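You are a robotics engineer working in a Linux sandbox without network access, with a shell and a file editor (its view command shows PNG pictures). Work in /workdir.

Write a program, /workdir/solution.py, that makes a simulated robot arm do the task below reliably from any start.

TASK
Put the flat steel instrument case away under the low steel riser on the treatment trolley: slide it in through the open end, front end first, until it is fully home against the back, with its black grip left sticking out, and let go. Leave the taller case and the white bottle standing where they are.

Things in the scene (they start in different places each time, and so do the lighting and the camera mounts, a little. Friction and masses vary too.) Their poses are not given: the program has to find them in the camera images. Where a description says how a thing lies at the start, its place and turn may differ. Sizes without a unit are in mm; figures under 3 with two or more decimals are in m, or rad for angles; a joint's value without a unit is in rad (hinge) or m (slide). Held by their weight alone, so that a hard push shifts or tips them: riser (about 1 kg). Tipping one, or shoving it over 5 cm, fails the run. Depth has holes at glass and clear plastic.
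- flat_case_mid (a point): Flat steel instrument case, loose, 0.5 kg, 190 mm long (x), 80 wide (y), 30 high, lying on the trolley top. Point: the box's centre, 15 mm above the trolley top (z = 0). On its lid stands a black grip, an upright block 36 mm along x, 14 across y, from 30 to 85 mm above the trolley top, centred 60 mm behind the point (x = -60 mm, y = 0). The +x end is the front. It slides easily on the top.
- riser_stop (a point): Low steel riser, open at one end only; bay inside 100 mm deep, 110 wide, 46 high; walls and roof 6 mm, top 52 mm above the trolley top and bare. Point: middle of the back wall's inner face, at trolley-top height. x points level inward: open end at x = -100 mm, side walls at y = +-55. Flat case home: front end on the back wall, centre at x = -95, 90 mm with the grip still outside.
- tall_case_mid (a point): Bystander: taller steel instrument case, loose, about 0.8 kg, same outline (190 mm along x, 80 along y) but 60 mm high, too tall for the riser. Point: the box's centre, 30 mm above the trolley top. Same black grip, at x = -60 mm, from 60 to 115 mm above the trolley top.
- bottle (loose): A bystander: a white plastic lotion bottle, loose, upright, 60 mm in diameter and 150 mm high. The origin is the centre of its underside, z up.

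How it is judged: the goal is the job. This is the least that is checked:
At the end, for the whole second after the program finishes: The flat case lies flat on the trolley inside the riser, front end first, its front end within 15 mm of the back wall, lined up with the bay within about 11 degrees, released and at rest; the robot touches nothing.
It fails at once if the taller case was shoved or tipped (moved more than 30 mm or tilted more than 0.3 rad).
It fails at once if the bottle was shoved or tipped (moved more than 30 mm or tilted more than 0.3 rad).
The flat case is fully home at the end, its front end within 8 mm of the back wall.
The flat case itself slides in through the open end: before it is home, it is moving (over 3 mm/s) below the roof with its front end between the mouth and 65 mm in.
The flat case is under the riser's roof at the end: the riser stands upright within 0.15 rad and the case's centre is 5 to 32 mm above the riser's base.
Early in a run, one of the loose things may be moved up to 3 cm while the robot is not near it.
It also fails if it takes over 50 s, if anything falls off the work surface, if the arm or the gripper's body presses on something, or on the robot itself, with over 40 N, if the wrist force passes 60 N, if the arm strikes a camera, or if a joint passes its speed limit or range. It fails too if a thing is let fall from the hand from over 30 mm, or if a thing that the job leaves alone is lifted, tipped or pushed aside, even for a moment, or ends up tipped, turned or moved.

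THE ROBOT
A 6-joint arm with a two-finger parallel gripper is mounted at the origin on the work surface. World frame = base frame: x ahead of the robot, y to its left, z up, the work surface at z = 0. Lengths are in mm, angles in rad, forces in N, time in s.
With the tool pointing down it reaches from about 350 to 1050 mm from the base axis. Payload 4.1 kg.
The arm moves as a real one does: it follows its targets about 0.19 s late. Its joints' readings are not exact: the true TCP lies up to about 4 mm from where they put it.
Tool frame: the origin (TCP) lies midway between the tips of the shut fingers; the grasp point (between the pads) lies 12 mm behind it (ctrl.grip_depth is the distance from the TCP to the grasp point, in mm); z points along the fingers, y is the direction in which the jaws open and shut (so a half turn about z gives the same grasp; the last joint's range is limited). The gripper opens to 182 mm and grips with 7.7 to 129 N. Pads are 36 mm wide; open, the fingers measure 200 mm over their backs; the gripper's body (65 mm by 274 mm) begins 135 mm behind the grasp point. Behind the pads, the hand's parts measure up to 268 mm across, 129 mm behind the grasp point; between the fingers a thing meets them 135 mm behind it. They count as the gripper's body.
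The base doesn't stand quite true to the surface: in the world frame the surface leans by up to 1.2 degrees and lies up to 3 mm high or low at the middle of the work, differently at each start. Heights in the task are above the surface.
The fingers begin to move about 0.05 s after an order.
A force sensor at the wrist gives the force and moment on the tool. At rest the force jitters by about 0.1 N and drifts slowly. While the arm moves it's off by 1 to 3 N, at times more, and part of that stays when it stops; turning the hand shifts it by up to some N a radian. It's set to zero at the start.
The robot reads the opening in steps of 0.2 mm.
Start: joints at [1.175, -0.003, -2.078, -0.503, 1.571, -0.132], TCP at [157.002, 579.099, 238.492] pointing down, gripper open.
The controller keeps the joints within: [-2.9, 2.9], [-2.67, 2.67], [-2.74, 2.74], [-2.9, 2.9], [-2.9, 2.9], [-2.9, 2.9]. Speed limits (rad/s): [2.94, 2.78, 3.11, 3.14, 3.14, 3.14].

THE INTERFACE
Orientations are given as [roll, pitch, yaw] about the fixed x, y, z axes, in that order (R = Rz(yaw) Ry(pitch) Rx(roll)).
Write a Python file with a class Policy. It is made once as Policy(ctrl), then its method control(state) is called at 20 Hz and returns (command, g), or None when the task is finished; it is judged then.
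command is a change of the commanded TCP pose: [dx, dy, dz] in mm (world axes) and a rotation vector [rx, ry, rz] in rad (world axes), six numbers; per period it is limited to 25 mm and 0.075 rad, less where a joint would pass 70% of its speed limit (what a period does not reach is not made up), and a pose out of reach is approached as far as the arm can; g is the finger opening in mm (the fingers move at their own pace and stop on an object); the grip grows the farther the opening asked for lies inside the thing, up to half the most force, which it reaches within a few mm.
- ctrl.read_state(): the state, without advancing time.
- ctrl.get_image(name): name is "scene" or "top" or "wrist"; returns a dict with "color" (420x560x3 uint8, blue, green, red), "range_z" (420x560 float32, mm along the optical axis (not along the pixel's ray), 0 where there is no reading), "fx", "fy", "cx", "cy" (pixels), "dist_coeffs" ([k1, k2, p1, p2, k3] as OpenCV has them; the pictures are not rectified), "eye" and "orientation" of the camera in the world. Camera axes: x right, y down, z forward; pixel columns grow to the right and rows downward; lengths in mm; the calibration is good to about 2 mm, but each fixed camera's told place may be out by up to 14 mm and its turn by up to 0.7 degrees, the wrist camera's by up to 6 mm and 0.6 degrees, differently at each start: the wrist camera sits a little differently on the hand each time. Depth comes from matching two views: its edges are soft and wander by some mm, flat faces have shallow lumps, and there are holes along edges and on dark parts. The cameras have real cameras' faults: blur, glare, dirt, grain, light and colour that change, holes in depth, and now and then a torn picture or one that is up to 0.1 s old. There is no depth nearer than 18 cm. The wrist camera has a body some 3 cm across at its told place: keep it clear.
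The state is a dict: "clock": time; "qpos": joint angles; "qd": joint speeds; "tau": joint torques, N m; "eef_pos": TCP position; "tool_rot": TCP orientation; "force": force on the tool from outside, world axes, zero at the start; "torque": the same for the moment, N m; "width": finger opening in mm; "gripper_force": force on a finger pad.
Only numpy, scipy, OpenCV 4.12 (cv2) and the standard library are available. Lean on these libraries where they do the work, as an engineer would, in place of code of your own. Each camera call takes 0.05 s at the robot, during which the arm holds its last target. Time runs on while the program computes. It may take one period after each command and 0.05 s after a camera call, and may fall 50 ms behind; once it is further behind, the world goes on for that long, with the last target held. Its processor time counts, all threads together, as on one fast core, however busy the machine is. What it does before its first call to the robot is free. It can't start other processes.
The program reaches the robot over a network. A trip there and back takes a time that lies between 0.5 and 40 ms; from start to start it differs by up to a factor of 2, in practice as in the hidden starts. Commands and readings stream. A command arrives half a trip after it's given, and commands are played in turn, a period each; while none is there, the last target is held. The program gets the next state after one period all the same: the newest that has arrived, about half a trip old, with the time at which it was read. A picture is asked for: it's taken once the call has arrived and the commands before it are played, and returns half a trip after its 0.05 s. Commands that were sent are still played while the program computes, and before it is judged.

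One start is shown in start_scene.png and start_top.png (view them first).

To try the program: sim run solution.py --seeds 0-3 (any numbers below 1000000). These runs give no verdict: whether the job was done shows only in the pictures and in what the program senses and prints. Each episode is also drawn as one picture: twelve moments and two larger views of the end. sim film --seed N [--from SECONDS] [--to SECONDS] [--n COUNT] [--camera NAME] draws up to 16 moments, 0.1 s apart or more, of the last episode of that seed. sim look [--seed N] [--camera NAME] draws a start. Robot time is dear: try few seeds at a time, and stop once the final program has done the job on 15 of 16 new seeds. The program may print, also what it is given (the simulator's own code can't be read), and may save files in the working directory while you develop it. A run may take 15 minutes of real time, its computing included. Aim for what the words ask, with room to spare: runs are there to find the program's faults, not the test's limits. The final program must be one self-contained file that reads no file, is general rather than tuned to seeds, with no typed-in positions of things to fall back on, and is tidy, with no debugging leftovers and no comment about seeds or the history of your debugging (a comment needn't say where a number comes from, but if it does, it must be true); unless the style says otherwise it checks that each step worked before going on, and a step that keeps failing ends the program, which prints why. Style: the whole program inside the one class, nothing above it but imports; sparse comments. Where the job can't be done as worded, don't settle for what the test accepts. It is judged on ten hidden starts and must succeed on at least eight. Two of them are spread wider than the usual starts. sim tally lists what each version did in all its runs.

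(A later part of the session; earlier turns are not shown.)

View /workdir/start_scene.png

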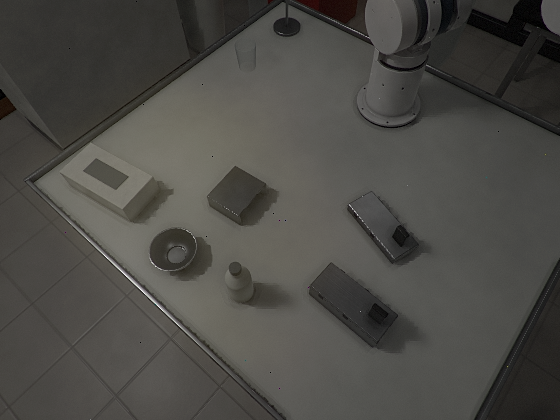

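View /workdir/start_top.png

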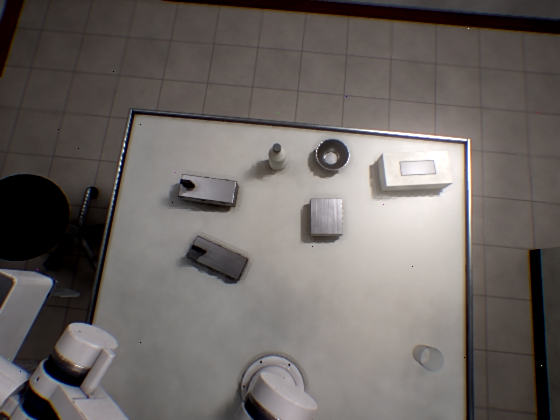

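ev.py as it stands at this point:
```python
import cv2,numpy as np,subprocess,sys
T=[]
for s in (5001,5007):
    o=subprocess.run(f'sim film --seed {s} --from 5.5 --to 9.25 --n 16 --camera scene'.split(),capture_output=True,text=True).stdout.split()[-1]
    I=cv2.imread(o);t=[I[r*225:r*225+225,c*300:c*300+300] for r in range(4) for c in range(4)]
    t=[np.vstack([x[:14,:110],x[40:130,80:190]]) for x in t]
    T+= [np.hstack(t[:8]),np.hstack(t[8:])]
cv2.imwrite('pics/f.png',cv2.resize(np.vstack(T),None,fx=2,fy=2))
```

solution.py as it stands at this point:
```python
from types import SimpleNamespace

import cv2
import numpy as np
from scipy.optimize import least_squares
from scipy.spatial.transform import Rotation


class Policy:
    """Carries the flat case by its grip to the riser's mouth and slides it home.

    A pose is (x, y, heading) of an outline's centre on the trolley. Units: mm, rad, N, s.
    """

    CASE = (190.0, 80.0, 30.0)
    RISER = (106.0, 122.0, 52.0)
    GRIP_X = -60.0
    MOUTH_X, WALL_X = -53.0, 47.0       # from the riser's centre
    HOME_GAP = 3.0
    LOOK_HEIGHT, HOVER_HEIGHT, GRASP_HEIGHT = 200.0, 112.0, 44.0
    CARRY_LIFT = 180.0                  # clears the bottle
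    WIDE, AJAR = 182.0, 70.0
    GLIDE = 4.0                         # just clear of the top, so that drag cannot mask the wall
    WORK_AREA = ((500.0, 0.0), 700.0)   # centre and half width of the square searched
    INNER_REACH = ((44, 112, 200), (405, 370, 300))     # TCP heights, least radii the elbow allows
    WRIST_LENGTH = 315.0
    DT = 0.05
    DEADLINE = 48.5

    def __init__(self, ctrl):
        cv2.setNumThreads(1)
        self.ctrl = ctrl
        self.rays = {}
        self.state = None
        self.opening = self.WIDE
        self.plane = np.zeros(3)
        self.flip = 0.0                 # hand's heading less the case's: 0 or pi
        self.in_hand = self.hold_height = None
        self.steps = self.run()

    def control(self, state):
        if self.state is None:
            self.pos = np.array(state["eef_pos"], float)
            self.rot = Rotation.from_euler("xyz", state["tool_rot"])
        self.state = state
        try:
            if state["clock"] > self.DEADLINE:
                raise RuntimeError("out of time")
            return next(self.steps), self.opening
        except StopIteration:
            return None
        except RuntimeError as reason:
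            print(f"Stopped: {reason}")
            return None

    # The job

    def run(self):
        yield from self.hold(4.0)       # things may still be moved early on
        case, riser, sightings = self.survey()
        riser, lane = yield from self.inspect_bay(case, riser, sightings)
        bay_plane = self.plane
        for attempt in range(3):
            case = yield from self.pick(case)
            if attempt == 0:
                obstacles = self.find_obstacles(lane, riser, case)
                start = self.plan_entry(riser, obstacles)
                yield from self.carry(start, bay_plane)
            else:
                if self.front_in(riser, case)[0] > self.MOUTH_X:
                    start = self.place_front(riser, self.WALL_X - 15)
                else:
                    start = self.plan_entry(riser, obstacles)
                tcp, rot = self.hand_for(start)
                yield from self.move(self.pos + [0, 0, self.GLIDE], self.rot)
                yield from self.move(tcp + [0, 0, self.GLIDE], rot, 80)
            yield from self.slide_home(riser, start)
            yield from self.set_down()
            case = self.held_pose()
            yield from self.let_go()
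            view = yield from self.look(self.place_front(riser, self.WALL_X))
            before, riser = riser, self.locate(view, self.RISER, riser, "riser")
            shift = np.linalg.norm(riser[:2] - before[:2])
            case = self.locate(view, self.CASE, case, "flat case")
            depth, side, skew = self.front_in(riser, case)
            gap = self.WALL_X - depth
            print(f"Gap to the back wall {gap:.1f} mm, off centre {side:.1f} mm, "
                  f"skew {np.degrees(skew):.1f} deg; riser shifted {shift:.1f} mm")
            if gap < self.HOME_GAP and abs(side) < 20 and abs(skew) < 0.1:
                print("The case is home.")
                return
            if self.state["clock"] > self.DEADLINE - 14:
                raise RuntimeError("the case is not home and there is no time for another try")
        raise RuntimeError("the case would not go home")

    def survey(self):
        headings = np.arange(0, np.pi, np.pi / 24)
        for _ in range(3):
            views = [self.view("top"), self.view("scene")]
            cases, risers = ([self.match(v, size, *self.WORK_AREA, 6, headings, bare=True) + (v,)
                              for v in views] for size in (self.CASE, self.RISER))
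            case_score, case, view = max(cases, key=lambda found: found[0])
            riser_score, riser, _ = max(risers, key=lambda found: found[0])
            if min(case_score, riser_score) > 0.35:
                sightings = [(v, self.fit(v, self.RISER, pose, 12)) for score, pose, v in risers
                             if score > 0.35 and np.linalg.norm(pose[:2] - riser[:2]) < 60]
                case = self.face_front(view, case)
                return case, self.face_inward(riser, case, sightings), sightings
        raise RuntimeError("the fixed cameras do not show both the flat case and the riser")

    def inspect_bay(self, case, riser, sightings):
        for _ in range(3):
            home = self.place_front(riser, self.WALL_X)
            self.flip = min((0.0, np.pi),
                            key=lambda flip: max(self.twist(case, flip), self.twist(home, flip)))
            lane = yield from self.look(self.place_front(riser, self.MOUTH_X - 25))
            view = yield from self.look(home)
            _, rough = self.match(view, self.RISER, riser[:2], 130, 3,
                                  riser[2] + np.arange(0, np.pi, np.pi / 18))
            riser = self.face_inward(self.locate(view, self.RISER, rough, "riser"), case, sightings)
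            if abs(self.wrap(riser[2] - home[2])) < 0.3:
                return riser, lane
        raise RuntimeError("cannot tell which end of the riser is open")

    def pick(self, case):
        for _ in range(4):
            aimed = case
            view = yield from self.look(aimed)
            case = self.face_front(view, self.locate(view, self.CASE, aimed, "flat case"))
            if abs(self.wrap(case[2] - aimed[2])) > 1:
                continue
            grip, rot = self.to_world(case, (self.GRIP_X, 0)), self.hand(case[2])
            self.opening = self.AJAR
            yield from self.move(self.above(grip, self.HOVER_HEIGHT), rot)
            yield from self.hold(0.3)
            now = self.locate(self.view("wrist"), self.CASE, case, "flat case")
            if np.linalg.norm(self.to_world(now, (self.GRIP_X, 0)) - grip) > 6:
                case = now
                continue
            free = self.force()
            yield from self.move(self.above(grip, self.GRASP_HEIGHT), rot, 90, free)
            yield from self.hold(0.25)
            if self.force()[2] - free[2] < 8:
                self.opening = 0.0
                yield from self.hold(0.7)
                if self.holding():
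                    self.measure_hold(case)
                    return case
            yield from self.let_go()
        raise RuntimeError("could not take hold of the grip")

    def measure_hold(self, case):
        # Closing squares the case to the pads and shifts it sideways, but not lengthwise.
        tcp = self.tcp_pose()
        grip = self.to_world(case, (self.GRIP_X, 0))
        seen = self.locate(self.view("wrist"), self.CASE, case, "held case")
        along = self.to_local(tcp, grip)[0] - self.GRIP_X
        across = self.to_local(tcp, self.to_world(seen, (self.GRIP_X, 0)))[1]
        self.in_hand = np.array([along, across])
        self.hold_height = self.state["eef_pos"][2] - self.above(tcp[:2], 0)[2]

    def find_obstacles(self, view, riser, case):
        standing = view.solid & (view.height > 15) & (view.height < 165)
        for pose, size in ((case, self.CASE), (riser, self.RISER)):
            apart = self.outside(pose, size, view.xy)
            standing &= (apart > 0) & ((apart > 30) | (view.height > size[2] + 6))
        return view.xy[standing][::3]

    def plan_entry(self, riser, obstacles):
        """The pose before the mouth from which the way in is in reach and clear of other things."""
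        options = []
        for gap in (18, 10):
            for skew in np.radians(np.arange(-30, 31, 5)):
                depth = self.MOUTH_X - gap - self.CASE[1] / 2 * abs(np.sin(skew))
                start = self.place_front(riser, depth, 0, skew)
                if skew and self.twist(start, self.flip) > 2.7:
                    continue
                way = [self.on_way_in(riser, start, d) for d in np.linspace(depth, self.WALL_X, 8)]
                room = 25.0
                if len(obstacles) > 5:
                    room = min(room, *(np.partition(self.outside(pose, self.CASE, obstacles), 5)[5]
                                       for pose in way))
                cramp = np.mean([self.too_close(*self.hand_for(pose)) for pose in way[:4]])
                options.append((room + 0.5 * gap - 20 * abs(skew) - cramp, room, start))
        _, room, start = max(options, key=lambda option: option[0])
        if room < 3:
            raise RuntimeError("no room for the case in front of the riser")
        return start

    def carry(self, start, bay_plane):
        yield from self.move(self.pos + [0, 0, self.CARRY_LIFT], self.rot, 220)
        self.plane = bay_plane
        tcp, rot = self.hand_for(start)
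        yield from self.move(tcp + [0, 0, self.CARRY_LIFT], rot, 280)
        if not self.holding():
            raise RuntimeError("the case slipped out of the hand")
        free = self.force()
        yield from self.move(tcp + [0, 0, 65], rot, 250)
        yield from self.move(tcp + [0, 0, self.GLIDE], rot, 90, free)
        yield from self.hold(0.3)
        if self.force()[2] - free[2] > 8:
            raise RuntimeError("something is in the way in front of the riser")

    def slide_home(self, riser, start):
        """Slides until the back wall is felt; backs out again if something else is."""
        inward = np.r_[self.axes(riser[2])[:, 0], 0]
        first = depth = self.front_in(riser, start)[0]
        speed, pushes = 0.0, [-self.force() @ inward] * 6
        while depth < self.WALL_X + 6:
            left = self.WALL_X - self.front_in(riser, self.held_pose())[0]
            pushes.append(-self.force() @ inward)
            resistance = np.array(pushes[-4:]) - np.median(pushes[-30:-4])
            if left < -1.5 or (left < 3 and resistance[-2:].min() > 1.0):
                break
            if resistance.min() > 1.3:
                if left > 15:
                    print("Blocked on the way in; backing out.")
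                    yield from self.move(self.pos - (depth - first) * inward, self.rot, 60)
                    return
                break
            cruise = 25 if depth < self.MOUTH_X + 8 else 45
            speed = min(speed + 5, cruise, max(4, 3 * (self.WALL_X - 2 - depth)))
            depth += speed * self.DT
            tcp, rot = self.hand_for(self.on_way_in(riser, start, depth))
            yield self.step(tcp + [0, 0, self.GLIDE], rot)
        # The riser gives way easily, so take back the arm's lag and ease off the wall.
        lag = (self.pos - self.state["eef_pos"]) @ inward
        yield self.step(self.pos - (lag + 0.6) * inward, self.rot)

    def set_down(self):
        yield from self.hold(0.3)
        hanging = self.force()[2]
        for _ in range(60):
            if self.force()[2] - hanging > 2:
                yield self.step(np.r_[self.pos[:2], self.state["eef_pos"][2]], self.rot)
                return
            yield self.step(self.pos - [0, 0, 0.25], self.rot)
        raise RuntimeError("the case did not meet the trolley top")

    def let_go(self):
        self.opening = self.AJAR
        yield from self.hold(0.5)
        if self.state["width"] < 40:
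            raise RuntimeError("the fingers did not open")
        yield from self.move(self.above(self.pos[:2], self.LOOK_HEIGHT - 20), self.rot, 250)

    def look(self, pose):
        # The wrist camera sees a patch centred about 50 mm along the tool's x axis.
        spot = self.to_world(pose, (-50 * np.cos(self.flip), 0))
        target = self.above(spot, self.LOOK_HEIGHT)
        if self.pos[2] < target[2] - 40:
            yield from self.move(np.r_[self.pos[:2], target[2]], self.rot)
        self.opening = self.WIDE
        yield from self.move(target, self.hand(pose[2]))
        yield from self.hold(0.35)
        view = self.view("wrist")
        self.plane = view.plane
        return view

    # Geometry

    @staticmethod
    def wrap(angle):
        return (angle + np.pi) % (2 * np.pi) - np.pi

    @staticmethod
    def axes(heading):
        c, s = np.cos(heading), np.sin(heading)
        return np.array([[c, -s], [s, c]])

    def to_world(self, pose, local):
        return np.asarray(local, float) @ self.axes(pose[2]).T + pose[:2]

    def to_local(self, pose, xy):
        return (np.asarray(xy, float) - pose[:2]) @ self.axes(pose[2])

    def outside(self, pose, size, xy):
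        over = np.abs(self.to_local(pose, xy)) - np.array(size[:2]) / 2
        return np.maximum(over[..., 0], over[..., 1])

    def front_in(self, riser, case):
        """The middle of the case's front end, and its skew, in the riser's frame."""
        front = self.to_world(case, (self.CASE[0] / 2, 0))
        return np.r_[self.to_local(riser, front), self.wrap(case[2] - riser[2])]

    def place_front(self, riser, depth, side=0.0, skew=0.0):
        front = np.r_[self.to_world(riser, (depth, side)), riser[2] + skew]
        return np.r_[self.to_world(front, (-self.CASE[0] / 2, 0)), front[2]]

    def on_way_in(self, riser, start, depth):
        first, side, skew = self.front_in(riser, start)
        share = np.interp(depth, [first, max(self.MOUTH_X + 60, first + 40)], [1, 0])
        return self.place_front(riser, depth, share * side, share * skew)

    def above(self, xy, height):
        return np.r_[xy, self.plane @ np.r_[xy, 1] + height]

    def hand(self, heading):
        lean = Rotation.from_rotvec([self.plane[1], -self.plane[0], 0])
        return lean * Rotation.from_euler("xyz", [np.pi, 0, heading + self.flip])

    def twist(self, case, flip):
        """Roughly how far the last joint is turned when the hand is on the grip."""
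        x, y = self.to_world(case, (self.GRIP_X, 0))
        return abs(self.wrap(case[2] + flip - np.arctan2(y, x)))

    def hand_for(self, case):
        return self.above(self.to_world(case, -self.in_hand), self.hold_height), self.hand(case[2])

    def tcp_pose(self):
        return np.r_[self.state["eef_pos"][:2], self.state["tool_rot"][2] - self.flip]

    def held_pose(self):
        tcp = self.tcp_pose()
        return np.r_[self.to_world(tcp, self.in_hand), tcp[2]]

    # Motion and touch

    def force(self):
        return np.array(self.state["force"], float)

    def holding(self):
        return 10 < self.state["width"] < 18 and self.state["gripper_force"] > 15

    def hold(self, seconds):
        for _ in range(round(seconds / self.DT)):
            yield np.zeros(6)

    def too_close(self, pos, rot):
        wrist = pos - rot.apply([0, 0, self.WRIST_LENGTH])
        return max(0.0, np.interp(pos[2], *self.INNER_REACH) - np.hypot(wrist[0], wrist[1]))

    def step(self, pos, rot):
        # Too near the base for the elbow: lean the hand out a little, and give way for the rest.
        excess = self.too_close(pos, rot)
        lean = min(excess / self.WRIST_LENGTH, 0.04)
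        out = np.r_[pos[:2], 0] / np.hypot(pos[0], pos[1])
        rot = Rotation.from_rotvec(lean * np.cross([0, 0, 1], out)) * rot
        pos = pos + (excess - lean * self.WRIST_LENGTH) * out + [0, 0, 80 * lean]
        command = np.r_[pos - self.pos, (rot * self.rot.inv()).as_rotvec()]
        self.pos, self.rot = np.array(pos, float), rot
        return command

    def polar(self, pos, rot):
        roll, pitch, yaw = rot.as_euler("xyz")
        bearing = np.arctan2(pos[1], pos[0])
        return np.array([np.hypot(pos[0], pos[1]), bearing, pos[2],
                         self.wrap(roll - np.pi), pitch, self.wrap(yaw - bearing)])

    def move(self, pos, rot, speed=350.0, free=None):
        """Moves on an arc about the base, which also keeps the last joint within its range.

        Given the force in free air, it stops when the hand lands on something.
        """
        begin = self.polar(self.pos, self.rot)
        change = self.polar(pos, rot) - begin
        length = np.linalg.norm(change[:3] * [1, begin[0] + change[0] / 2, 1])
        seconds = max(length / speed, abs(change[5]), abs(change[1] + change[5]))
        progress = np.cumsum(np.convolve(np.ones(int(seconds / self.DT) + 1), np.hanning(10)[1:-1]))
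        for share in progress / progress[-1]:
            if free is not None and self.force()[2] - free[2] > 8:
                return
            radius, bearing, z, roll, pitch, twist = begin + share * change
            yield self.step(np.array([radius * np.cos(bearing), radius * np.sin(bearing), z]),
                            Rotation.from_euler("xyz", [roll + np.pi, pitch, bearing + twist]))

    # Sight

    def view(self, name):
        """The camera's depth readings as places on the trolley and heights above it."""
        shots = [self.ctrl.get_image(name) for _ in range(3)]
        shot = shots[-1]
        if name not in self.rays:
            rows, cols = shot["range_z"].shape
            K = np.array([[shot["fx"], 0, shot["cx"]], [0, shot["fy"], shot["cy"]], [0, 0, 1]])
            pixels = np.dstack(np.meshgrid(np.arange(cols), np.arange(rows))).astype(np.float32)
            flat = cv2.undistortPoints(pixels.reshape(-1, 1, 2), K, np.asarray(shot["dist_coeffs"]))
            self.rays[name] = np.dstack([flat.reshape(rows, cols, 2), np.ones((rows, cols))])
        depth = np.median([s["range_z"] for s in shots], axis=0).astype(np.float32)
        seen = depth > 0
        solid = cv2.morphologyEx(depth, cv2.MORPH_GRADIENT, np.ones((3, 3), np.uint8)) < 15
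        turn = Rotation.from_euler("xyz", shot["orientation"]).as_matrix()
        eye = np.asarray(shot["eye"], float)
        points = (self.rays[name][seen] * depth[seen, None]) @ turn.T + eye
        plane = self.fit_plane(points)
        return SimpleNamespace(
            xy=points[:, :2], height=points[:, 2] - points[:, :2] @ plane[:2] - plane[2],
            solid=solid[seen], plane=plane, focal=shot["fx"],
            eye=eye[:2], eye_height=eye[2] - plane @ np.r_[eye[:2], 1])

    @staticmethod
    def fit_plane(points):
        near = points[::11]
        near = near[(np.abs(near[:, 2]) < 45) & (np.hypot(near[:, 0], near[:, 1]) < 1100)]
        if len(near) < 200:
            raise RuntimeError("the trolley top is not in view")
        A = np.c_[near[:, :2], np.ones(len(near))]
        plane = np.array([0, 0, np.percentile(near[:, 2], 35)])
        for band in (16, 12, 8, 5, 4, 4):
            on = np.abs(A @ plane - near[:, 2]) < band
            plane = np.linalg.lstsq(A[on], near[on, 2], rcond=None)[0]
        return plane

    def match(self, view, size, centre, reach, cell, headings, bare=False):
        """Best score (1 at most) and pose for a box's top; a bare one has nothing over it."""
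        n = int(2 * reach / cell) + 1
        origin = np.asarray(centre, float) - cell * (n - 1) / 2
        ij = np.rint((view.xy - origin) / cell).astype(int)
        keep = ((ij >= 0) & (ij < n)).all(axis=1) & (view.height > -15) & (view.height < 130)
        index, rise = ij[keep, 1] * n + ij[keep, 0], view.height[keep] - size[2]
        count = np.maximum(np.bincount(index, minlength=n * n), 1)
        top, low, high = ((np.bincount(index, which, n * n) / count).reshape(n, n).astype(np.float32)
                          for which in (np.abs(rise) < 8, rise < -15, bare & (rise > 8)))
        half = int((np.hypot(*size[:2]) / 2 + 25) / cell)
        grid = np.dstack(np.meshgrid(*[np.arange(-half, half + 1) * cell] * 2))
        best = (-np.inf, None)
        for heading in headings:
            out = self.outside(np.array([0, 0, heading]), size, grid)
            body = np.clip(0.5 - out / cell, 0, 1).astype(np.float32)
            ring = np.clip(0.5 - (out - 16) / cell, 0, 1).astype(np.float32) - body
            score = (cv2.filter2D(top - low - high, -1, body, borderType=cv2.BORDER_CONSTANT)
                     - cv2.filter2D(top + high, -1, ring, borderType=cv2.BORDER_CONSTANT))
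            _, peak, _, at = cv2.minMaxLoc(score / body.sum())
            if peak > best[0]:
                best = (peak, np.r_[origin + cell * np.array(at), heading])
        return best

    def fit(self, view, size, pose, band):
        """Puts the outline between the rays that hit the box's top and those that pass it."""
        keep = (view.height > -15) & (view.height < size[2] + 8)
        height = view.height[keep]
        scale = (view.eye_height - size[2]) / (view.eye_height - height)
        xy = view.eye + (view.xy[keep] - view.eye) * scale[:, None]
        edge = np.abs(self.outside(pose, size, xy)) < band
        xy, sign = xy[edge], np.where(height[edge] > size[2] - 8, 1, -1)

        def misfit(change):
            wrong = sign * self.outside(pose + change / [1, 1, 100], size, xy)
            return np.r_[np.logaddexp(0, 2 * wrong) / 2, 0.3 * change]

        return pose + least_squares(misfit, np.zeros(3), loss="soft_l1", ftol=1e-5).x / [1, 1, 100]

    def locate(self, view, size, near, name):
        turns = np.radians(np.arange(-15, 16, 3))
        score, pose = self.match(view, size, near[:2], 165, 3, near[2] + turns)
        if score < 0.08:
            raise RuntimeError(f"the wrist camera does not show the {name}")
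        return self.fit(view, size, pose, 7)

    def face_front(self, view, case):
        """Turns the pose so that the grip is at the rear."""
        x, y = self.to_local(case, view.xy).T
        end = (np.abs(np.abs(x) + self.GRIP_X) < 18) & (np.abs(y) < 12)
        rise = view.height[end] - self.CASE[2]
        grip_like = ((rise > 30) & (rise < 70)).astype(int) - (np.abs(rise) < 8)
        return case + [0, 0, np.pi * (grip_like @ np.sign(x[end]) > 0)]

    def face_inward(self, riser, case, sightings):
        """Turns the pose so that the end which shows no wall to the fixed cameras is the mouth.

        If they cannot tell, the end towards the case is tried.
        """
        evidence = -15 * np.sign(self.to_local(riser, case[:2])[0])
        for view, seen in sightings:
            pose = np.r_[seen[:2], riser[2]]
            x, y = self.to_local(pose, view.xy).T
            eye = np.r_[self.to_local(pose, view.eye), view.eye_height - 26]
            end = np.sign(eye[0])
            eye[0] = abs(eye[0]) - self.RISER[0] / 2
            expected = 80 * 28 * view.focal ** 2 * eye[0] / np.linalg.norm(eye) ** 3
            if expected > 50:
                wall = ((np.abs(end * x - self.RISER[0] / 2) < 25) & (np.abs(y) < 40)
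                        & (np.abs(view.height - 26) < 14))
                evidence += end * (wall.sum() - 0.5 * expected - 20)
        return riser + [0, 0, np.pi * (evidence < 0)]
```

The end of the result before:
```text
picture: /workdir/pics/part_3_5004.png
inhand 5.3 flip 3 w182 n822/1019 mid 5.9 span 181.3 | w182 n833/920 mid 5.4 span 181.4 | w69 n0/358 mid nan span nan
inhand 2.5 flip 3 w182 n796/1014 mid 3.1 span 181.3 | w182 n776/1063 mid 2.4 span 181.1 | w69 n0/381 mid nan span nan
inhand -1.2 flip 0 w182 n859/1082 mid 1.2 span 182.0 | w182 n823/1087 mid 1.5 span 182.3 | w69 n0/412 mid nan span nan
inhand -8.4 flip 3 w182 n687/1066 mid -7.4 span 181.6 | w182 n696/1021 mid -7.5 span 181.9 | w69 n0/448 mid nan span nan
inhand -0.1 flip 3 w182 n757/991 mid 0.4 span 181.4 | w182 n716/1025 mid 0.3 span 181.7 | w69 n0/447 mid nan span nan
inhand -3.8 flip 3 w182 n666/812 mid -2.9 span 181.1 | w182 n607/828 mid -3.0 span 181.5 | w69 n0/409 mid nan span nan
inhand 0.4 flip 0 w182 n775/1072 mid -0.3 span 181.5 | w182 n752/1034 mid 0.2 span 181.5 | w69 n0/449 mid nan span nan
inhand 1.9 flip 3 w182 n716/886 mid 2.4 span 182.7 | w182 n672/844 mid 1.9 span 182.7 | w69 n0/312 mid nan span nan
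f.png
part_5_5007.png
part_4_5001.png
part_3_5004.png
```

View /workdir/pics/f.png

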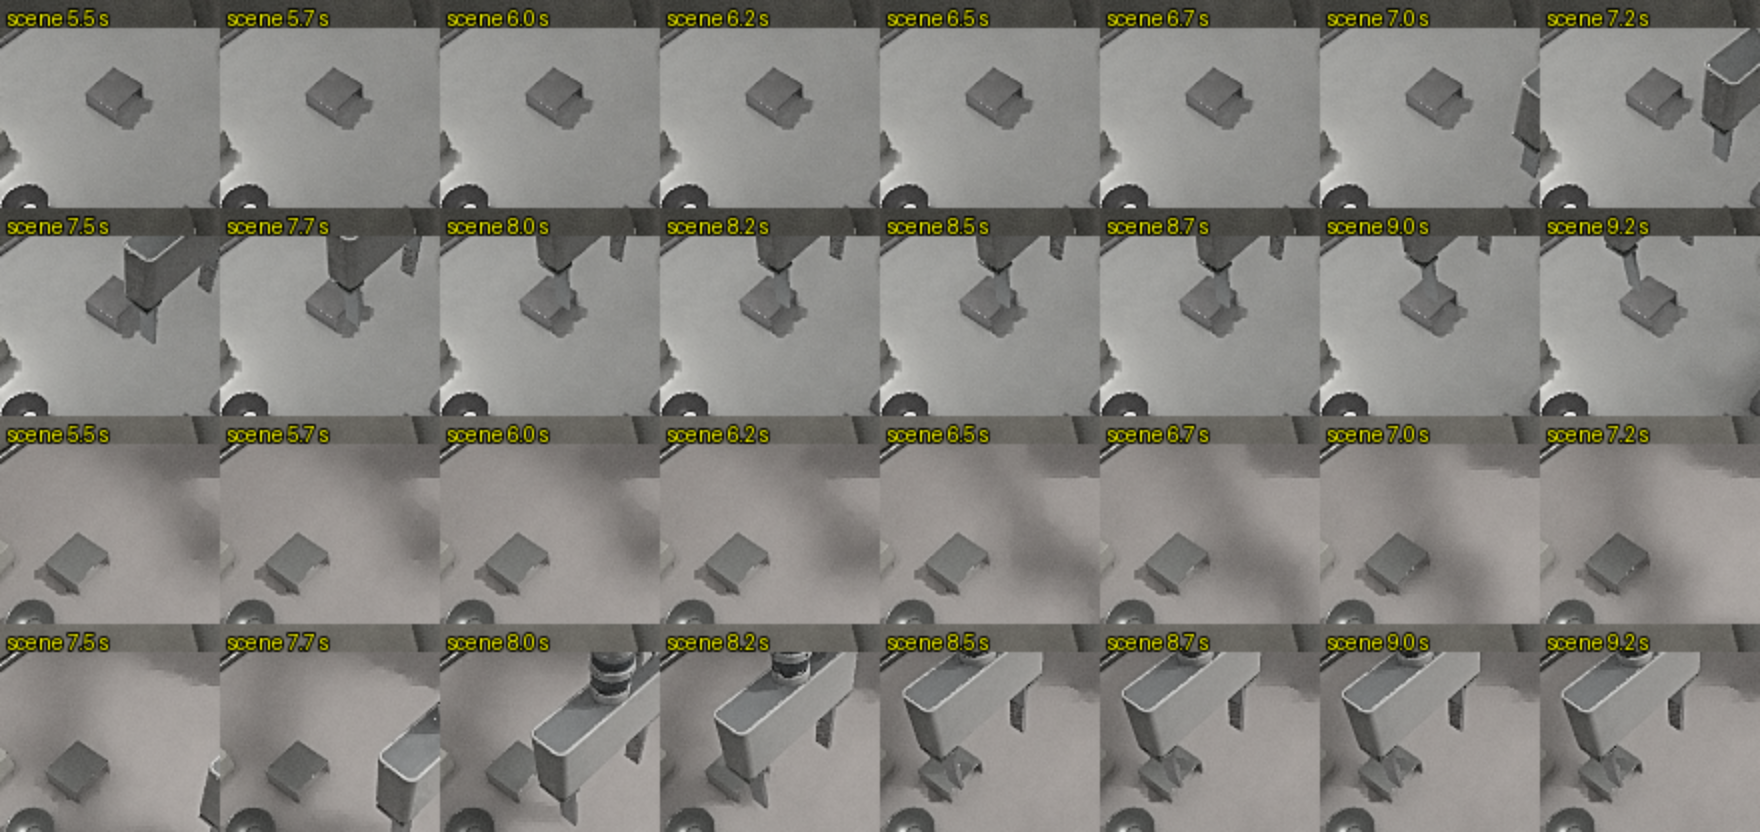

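```bash
cd /workdir; sed -i 's/(5001,5007)/(5007,)/; s/--from 5.5 --to 9.25/--from 7.8 --to 10.8/' ev.py; python3 ev.py; sim film --seed 5007 --from 7.8 --to 10.8 --n 16 --camera wrist
```

View /workdir/pics/f.png

View /workdir/pics/part_3_5004.png

```text
picture: /workdir/pics/part_7_5007.png
```

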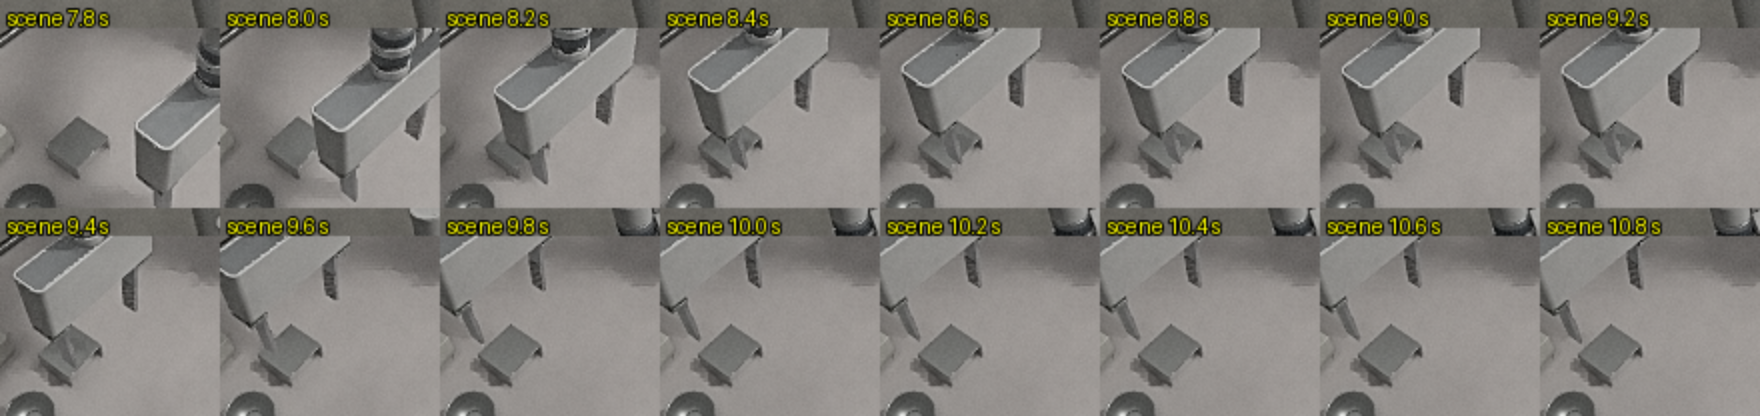

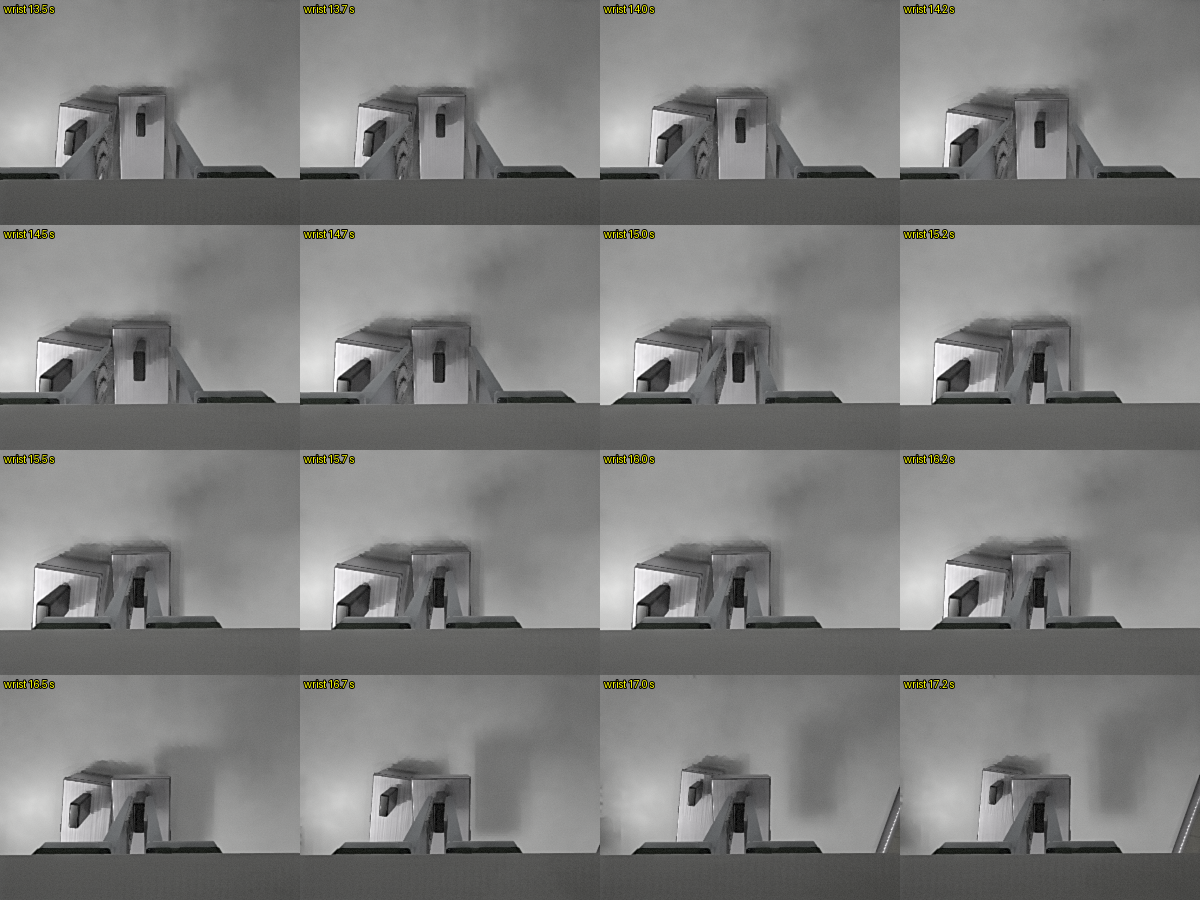

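```bash
cd /workdir; python3 - <<'E'
s=open('solution.py').read()
def rep(a,b):
    global s
    assert s.count(a)==1,a
    s=s.replace(a,b)
rep("182.0, 70.0","182.0, 46.0")
rep('self.state["width"] < 40','self.state["width"] < 30')
rep('''            case = yield from self.pick(case)
            if attempt == 0:
                obstacles = self.find_obstacles(lane, riser, case)
                start = self.plan_entry(riser, obstacles)
''','''            case, view = yield from self.pick(case)
            if attempt == 0:
                neighbours = self.find_obstacles(view, riser, case)
                obstacles = np.r_[self.find_obstacles(lane, riser, case), neighbours]
                start = self.plan_entry(riser, obstacles)
                yield from self.step_clear(case, neighbours)
''')
rep('''            riser = self.face_inward(self.locate(view, self.RISER, rough, "riser"), case, sightings)
''','''            riser = self.locate(self.view("wrist"), self.RISER, rough, "riser")
            riser = self.face_inward(riser, case, sightings)
''')
rep('''            self.opening = self.AJAR
            yield from self.move(self.above(grip, self.HOVER_HEIGHT), rot)
''','''            aim = grip - rot.apply([0, self.jaw_offset(view), 0])[:2]
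            self.opening = self.AJAR
            yield from self.move(self.above(aim, self.HOVER_HEIGHT), rot)
''')
rep("self.above(grip, self.GRASP_HEIGHT)","self.above(aim, self.GRASP_HEIGHT)")
rep('''                    return case
            yield from self.let_go()''','''                    return case, view
            yield from self.let_go()''')
rep('''    def carry(self, start, bay_plane):
''','''    def step_clear(self, case, neighbours):
        """Edges the held case away from a thing right beside it, so that lifting won't brush it."""
        close = self.to_local(case, neighbours[self.outside(case, self.CASE, neighbours) < 12])
        if len(close) > 5:
            half = np.array(self.CASE[:2]) / 2
            away = self.axes(case[2]) @ np.mean(np.clip(close, -half, half) - close, axis=0)
            yield from self.move(self.pos + np.r_[5 * away / np.linalg.norm(away), 4], self.rot)

    def carry(self, start, bay_plane):
''')
rep('''solid=solid[seen], plane=plane,''','''points=points, solid=solid[seen], plane=plane,''')
rep('''    def face_front(self, view, case):''','''    def jaw_offset(self, view):
        """How far along the tool's y axis the wrist camera misplaces the middle of the open jaws."""
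        turn = Rotation.from_euler("xyz", self.state["tool_rot"]).as_matrix()
        x, y, z = ((view.points[view.solid] - self.state["eef_pos"]) @ turn).T
        pads = y[(np.abs(x) < 12) & (z < -8) & (z > -45)
                 & (np.abs(np.abs(y) - self.state["width"] / 2) < 14)]
        sides = pads[pads > 0], pads[pads < 0]
        return np.mean([np.median(side) for side in sides]) if min(map(len, sides)) > 50 else 0.0

    def face_front(self, view, case):''')
open('solution.py','w').write(s)
E
cat solution.py hook.py > dev.py; cat >> dev.py <<'E'
    def step_clear(s,c,n):
        p=s.pos; yield from super().step_clear(c,n); print(' sidestep',(s.pos-p).round(1),np.sort(s.outside(c,s.CASE,n))[5:6].round(1))
E
sim run dev.py --seeds 5004,5003,107 | grep -v drawn; sim tally | tail -1
```

```text
seed 5004: ran (32.02 s, 0.84 s of it while the program computed)
  peaks (forces smoothed over 0.04 s; joint_speed as a share of its limit): {'wrist_N': 14.55, 'joint_speed': 0.27}
  printed:
    survey [569.   279.     4.84] [ 509.   -183.      4.71]
     9.5 riser [ 514.7 -189.6] 272.9 n 10977
     12.0 flat case [559.4 251.6] 280.5 n 11548
     13.2 flat case [557.7 252.8] 279.3 n 8786
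     15.6 held case [561.4 254.4] 281.9 n 9191
     entry [-71.  -0.   0.] room [52.] flip 3.1 inhand [60.5  1.6] 45.4
     sidestep [4.9 0.9 4. ] [4.3]
     26.2 slid [47.96  0.21  0.  ] qmax [1.17 0.41 2.5  1.14 1.57 2.06]
     down at -0.4 [47.57  1.46 -0.  ]
     30.4 riser [ 515.  -190.9] 273.2 n 10570
     30.4 flat case [ 512.  -143.6] -87.7 n 12922
    Gap to the back wall -0.6 mm, off centre -1.7 mm, skew -0.9 deg; riser shifted 1.3 mm
    The case is home.
seed 5003: ran (31.9 s, 1.07 s of it while the program computed)
  peaks (forces smoothed over 0.04 s; joint_speed as a share of its limit): {'wrist_N': 15.09, 'joint_speed': 0.26}
  printed:
    survey [509.   285.     4.71] [ 503.   -183.      4.58]
     9.5 riser [ 495.9 -185.1] 264.8 n 11223
     11.9 flat case [479.  274.9] 269.9 n 12536
     13.2 flat case [478.7 275.2] 270.1 n 9447
     15.6 held case [479.8 276.6] 269.7 n 9935
     entry [-71.  -0.   0.] room [127.] flip 3.1 inhand [60.8 -3. ] 45.4
     sidestep [ 4.5 -2.2  4. ] [10.6]
     26.0 slid [46.81 -0.66  0.  ] qmax [1.17 0.35 2.46 1.11 1.57 1.93]
     down at 0.0 [45.85  2.53  0.  ]
     30.2 riser [ 495.7 -186.2] 264.9 n 11372
     30.2 flat case [ 503.3 -138.8] -94.5 n 13486
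    Gap to the back wall -0.1 mm, off centre 4.5 mm, skew 0.7 deg; riser shifted 1.1 mm
    The case is home.
seed 107: ran (31.54 s, 0.92 s of it while the program computed)
  peaks (forces smoothed over 0.04 s; joint_speed as a share of its limit): {'wrist_N': 7.2, 'joint_speed': 0.3}
  printed:
    survey [545.   351.     5.24] [ 485.   -123.      4.84]
     10.0 riser [ 479.  -117.5] 275.4 n 12682
     12.4 flat case [543.5 329.9] 301.5 n 12943
     13.5 flat case [543.  328.9] 301.5 n 21804
     15.8 held case [544.1 332.2] 301.8 n 29947
     entry [-81.35  -0.    -0.26] room [14.] flip 0.0 inhand [60.6 -1.2] 45.3
     sidestep [0. 0. 0.] [50.]
     26.0 slid [46.81  0.56  0.  ] qmax [1.17 0.44 2.58 1.16 1.57 1.82]
     down at 0.0 [46.25  2.65 -0.  ]
     29.9 riser [ 479.1 -118.1] 275.4 n 12984
     29.9 flat case [477.3 -70.4] -85.0 n 13526
    Gap to the back wall -0.4 mm, off centre 2.1 mm, skew -0.4 deg; riser shifted 0.7 mm
    The case is home.
3 run
The program as it stands hasn't run.
```

```bash
cd /workdir; sim tally | tail -3
```

```text
version 13, solution.py: 16 runs, on seeds 7000-7015; peak wrist force 17 N, highest fall 0 mm, largest shift of a thing to be left alone 0 mm
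version 14, dev.py: 3 runs, on seeds 107,5003-5004; peak wrist force 15 N, highest fall 0 mm, largest shift of a thing to be left alone 0 mm
The program as it stands hasn't run.
```

```bash
cd /workdir; (sim run solution.py --seeds 9000-9007; sim run solution.py --seeds 9008-9015) | grep -v -e drawn -e printed; sim tally solution.py | tail -1
python3 - <<'E'
import cv2,glob,numpy as np
T=[]
for s in range(9000,9016):
    I=cv2.imread(glob.glob(f'pics/film_*_{s}.png')[0])
    T.append(np.hstack([I[0:225,0:300],I[450:675,900:1200],cv2.resize(I[675:,:600],(300,225))]))
cv2.imwrite('pics/f.png',np.vstack([np.hstack(T[i:i+2]) for i in range(0,16,2)]))
E
grep -n '#' solution.py; wc -l solution.py
```

View /workdir/pics/f.png

```text
seed 9000: ran (31.47 s, 0.92 s of it while the program computed)
  peaks (forces smoothed over 0.04 s; joint_speed as a share of its limit): {'wrist_N': 9.04, 'joint_speed': 0.25}
    Gap to the back wall 0.2 mm, off centre -0.4 mm, skew -0.4 deg; riser shifted 1.5 mm
    The case is home.
seed 9001: ran (31.32 s, 0.88 s of it while the program computed)
  peaks (forces smoothed over 0.04 s; joint_speed as a share of its limit): {'wrist_N': 9.87, 'joint_speed': 0.31}
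    Gap to the back wall -0.8 mm, off centre -0.1 mm, skew -0.7 deg; riser shifted 2.5 mm
    The case is home.
seed 9002: ran (32.92 s, 0.81 s of it while the program computed)
  peaks (forces smoothed over 0.04 s; joint_speed as a share of its limit): {'wrist_N': 7.4, 'joint_speed': 0.28}
    Gap to the back wall -0.2 mm, off centre 0.8 mm, skew 0.1 deg; riser shifted 1.5 mm
    The case is home.
seed 9003: ran (31.8 s, 0.63 s of it while the program computed)
  peaks (forces smoothed over 0.04 s; joint_speed as a share of its limit): {'wrist_N': 8.47, 'joint_speed': 0.21}
    Gap to the back wall -0.3 mm, off centre 2.3 mm, skew 1.0 deg; riser shifted 0.9 mm
    The case is home.
seed 9004: ran (33.55 s, 1.19 s of it while the program computed)
  peaks (forces smoothed over 0.04 s; joint_speed as a share of its limit): {'wrist_N': 9.33, 'joint_speed': 0.35}
    Gap to the back wall -1.5 mm, off centre -0.7 mm, skew 0.3 deg; riser shifted 1.6 mm
    The case is home.
seed 9005: ran (32.65 s, 0.84 s of it while the program computed)
  peaks (forces smoothed over 0.04 s; joint_speed as a share of its limit): {'wrist_N': 10.19, 'joint_speed': 0.31}
    Gap to the back wall 0.3 mm, off centre -2.4 mm, skew -0.6 deg; riser shifted 0.9 mm
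    The case is home.
seed 9006: ran (32.61 s, 1.09 s of it while the program computed)
  peaks (forces smoothed over 0.04 s; joint_speed as a share of its limit): {'wrist_N': 11.01, 'joint_speed': 0.31}
    Gap to the back wall 0.2 mm, off centre -1.2 mm, skew 0.2 deg; riser shifted 1.9 mm
    The case is home.
seed 9007: ran (33.05 s, 1.18 s of it while the program computed)
  peaks (forces smoothed over 0.04 s; joint_speed as a share of its limit): {'wrist_N': 7.44, 'joint_speed': 0.24}
    Gap to the back wall -0.8 mm, off centre 3.7 mm, skew 0.4 deg; riser shifted 0.8 mm
    The case is home.
8 run
seed 9008: ran (32.13 s, 0.77 s of it while the program computed)
  peaks (forces smoothed over 0.04 s; joint_speed as a share of its limit): {'wrist_N': 10.35, 'joint_speed': 0.21}
    Gap to the back wall -0.6 mm, off centre 2.2 mm, skew 1.0 deg; riser shifted 1.7 mm
    The case is home.
seed 9009: ran (32.93 s, 1.07 s of it while the program computed)
  peaks (forces smoothed over 0.04 s; joint_speed as a share of its limit): {'wrist_N': 8.42, 'joint_speed': 0.22}
    Gap to the back wall -0.8 mm, off centre -0.8 mm, skew -0.2 deg; riser shifted 1.9 mm
    The case is home.
seed 9010: ran (31.28 s, 0.71 s of it while the program computed)
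  peaks (forces smoothed over 0.04 s; joint_speed as a share of its limit): {'wrist_N': 15.78, 'joint_speed': 0.31}
    Gap to the back wall -0.8 mm, off centre 2.5 mm, skew 1.5 deg; riser shifted 1.3 mm
    The case is home.
seed 9011: ran (31.43 s, 1.02 s of it while the program computed)
  peaks (forces smoothed over 0.04 s; joint_speed as a share of its limit): {'wrist_N': 9.83, 'joint_speed': 0.32}
    Gap to the back wall -1.0 mm, off centre 2.6 mm, skew 0.4 deg; riser shifted 1.4 mm
    The case is home.
seed 9012: ran (32.46 s, 1.32 s of it while the program computed)
  peaks (forces smoothed over 0.04 s; joint_speed as a share of its limit): {'wrist_N': 7.55, 'joint_speed': 0.28}
    Gap to the back wall 0.6 mm, off centre 0.1 mm, skew 0.5 deg; riser shifted 1.5 mm
    The case is home.
seed 9013: ran (31.89 s, 1.32 s of it while the program computed)
  peaks (forces smoothed over 0.04 s; joint_speed as a share of its limit): {'wrist_N': 8.08, 'joint_speed': 0.3}
    Gap to the back wall -0.3 mm, off centre 0.9 mm, skew 0.1 deg; riser shifted 1.5 mm
    The case is home.
seed 9014: ran (30.91 s, 0.88 s of it while the program computed)
  peaks (forces smoothed over 0.04 s; joint_speed as a share of its limit): {'wrist_N': 8.32, 'joint_speed': 0.22}
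    Gap to the back wall 1.1 mm, off centre 0.9 mm, skew 0.5 deg; riser shifted 1.3 mm
    The case is home.
seed 9015: ran (31.57 s, 0.7 s of it while the program computed)
  peaks (forces smoothed over 0.04 s; joint_speed as a share of its limit): {'wrist_N': 12.68, 'joint_speed': 0.27}
    Gap to the back wall -0.1 mm, off centre 2.0 mm, skew 0.7 deg; riser shifted 1.3 mm
    The case is home.
8 run
version 15, solution.py as it stands: 16 runs, on seeds 9000-9015; peak wrist force 16 N, highest fall 0 mm, largest shift of a thing to be left alone 0 mm
18:    MOUTH_X, WALL_X = -53.0, 47.0       # from the riser's centre
21:    CARRY_LIFT = 180.0                  # clears the bottle
23:    GLIDE = 4.0                         # just clear of the top, so that drag cannot mask the wall
24:    WORK_AREA = ((500.0, 0.0), 700.0)   # centre and half width of the square searched
25:    INNER_REACH = ((44, 112, 200), (405, 370, 300))     # TCP heights, least radii the elbow allows
37:        self.flip = 0.0                 # hand's heading less the case's: 0 or pi
56:    # The job
59:        yield from self.hold(4.0)       # things may still be moved early on
157:        # Closing squares the case to the pads and shifts it sideways, but not lengthwise.
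238:        # The riser gives way easily, so take back the arm's lag and ease off the wall.
260:        # The wrist camera sees a patch centred about 50 mm along the tool's x axis.
272:    # Geometry
329:    # Motion and touch
346:        # Too near the base for the elbow: lean the hand out a little, and give way for the rest.
379:    # Sight
496 solution.py
```

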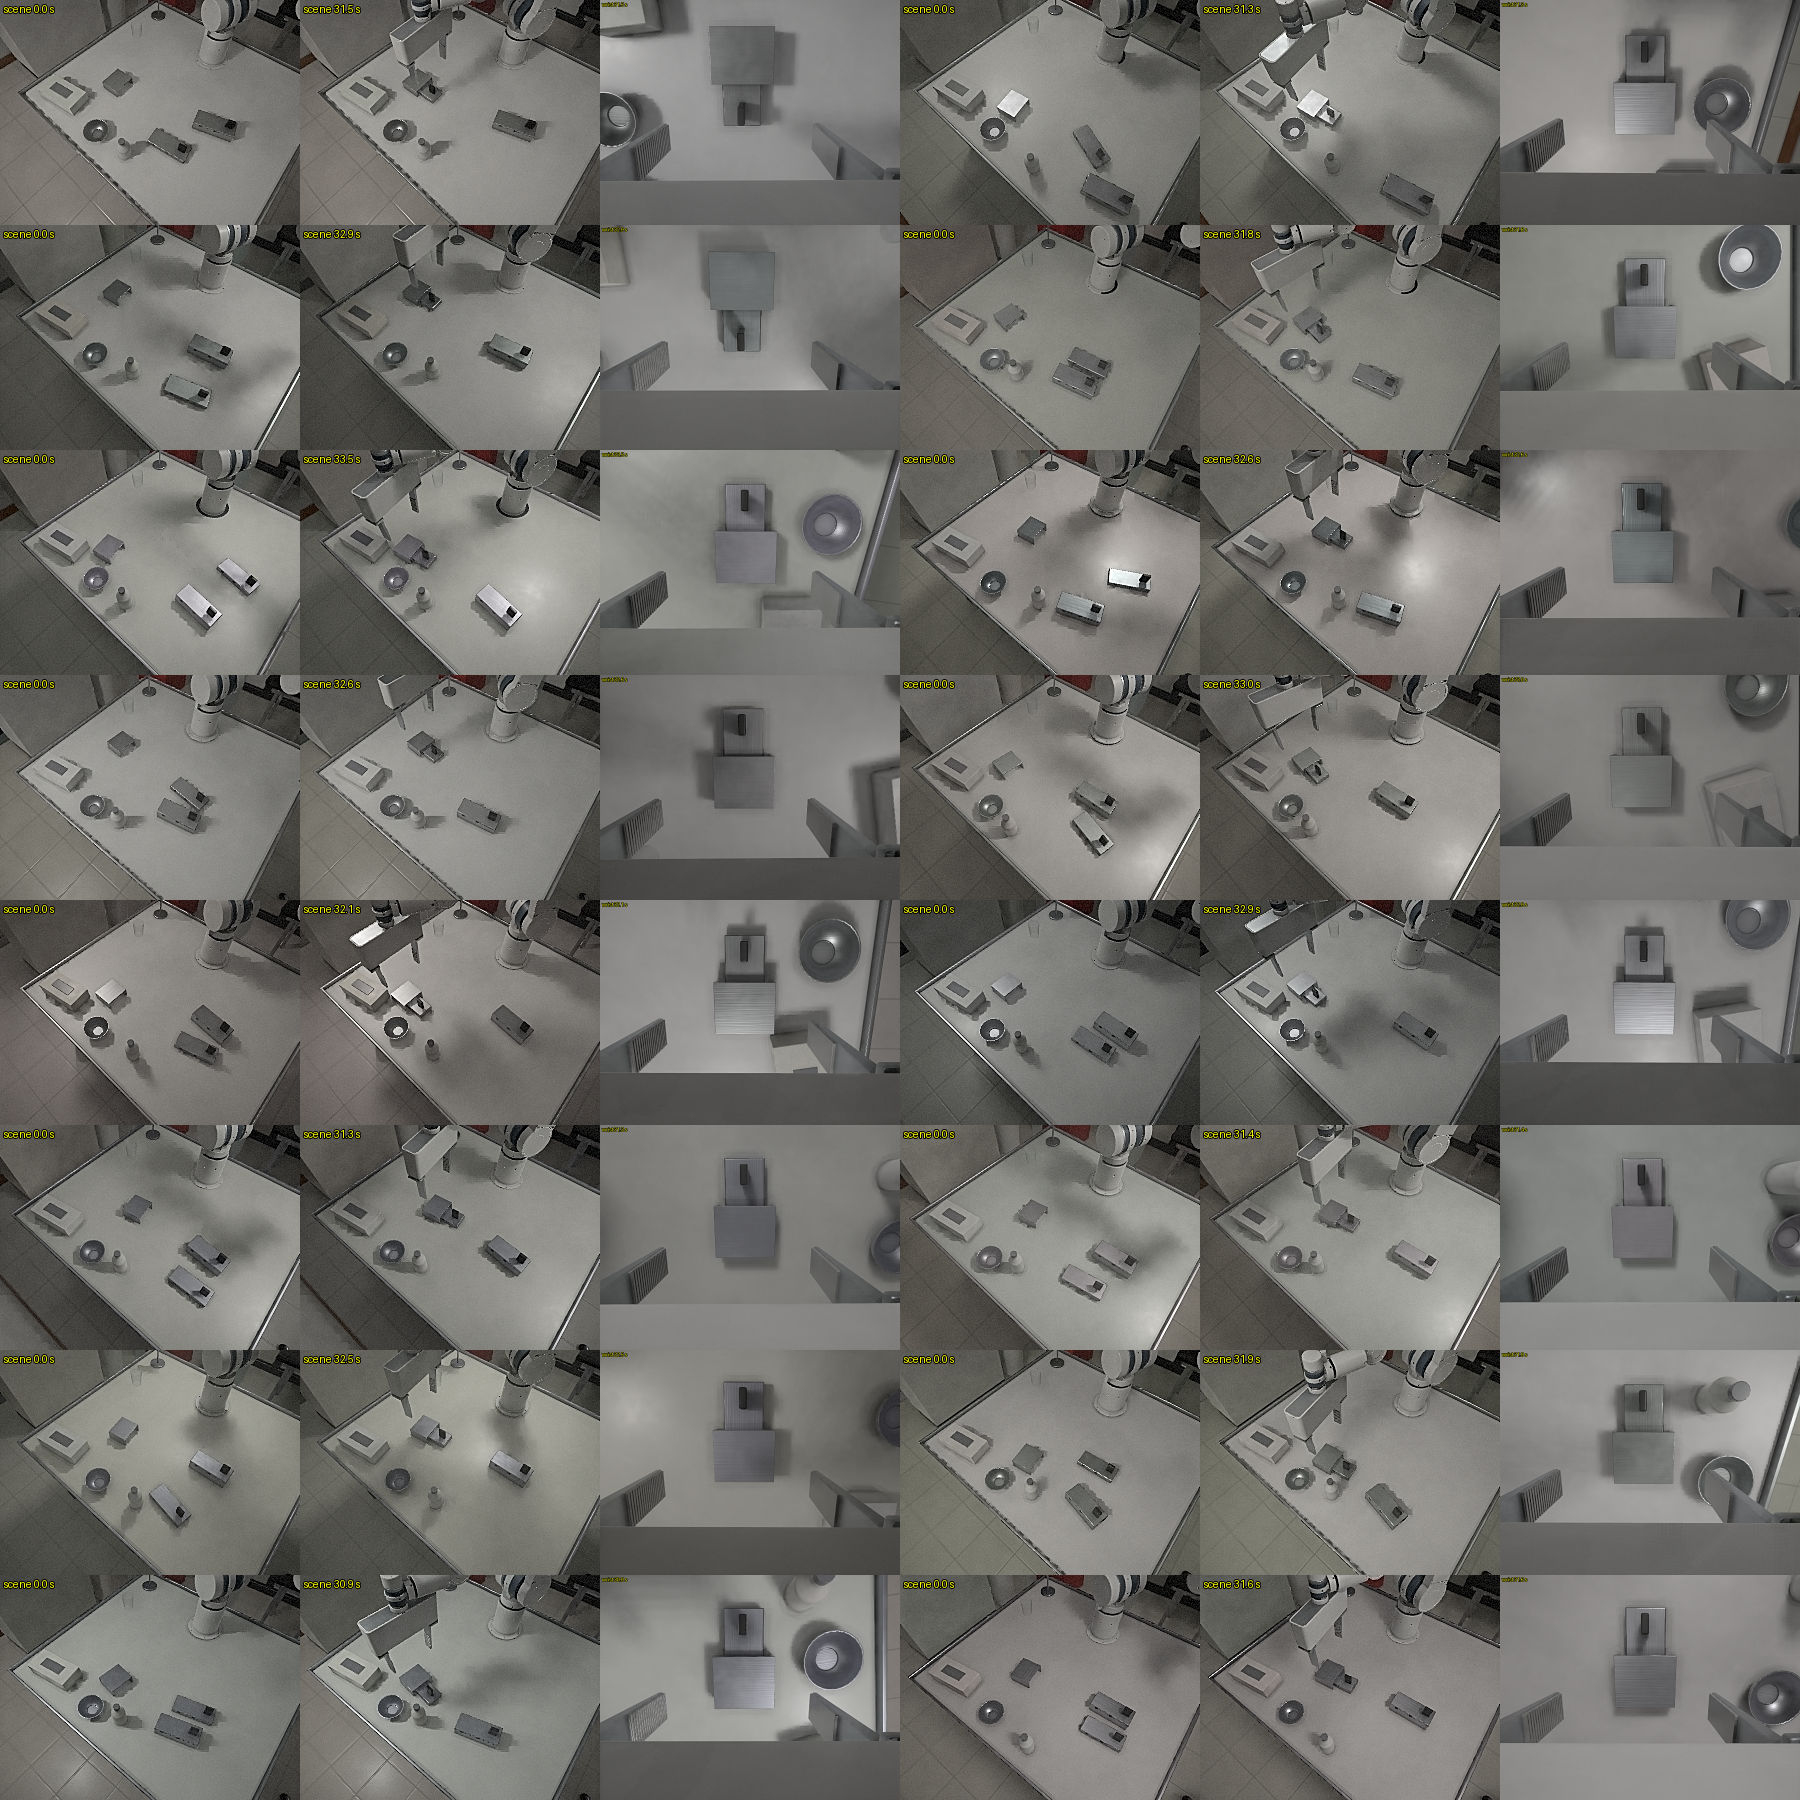

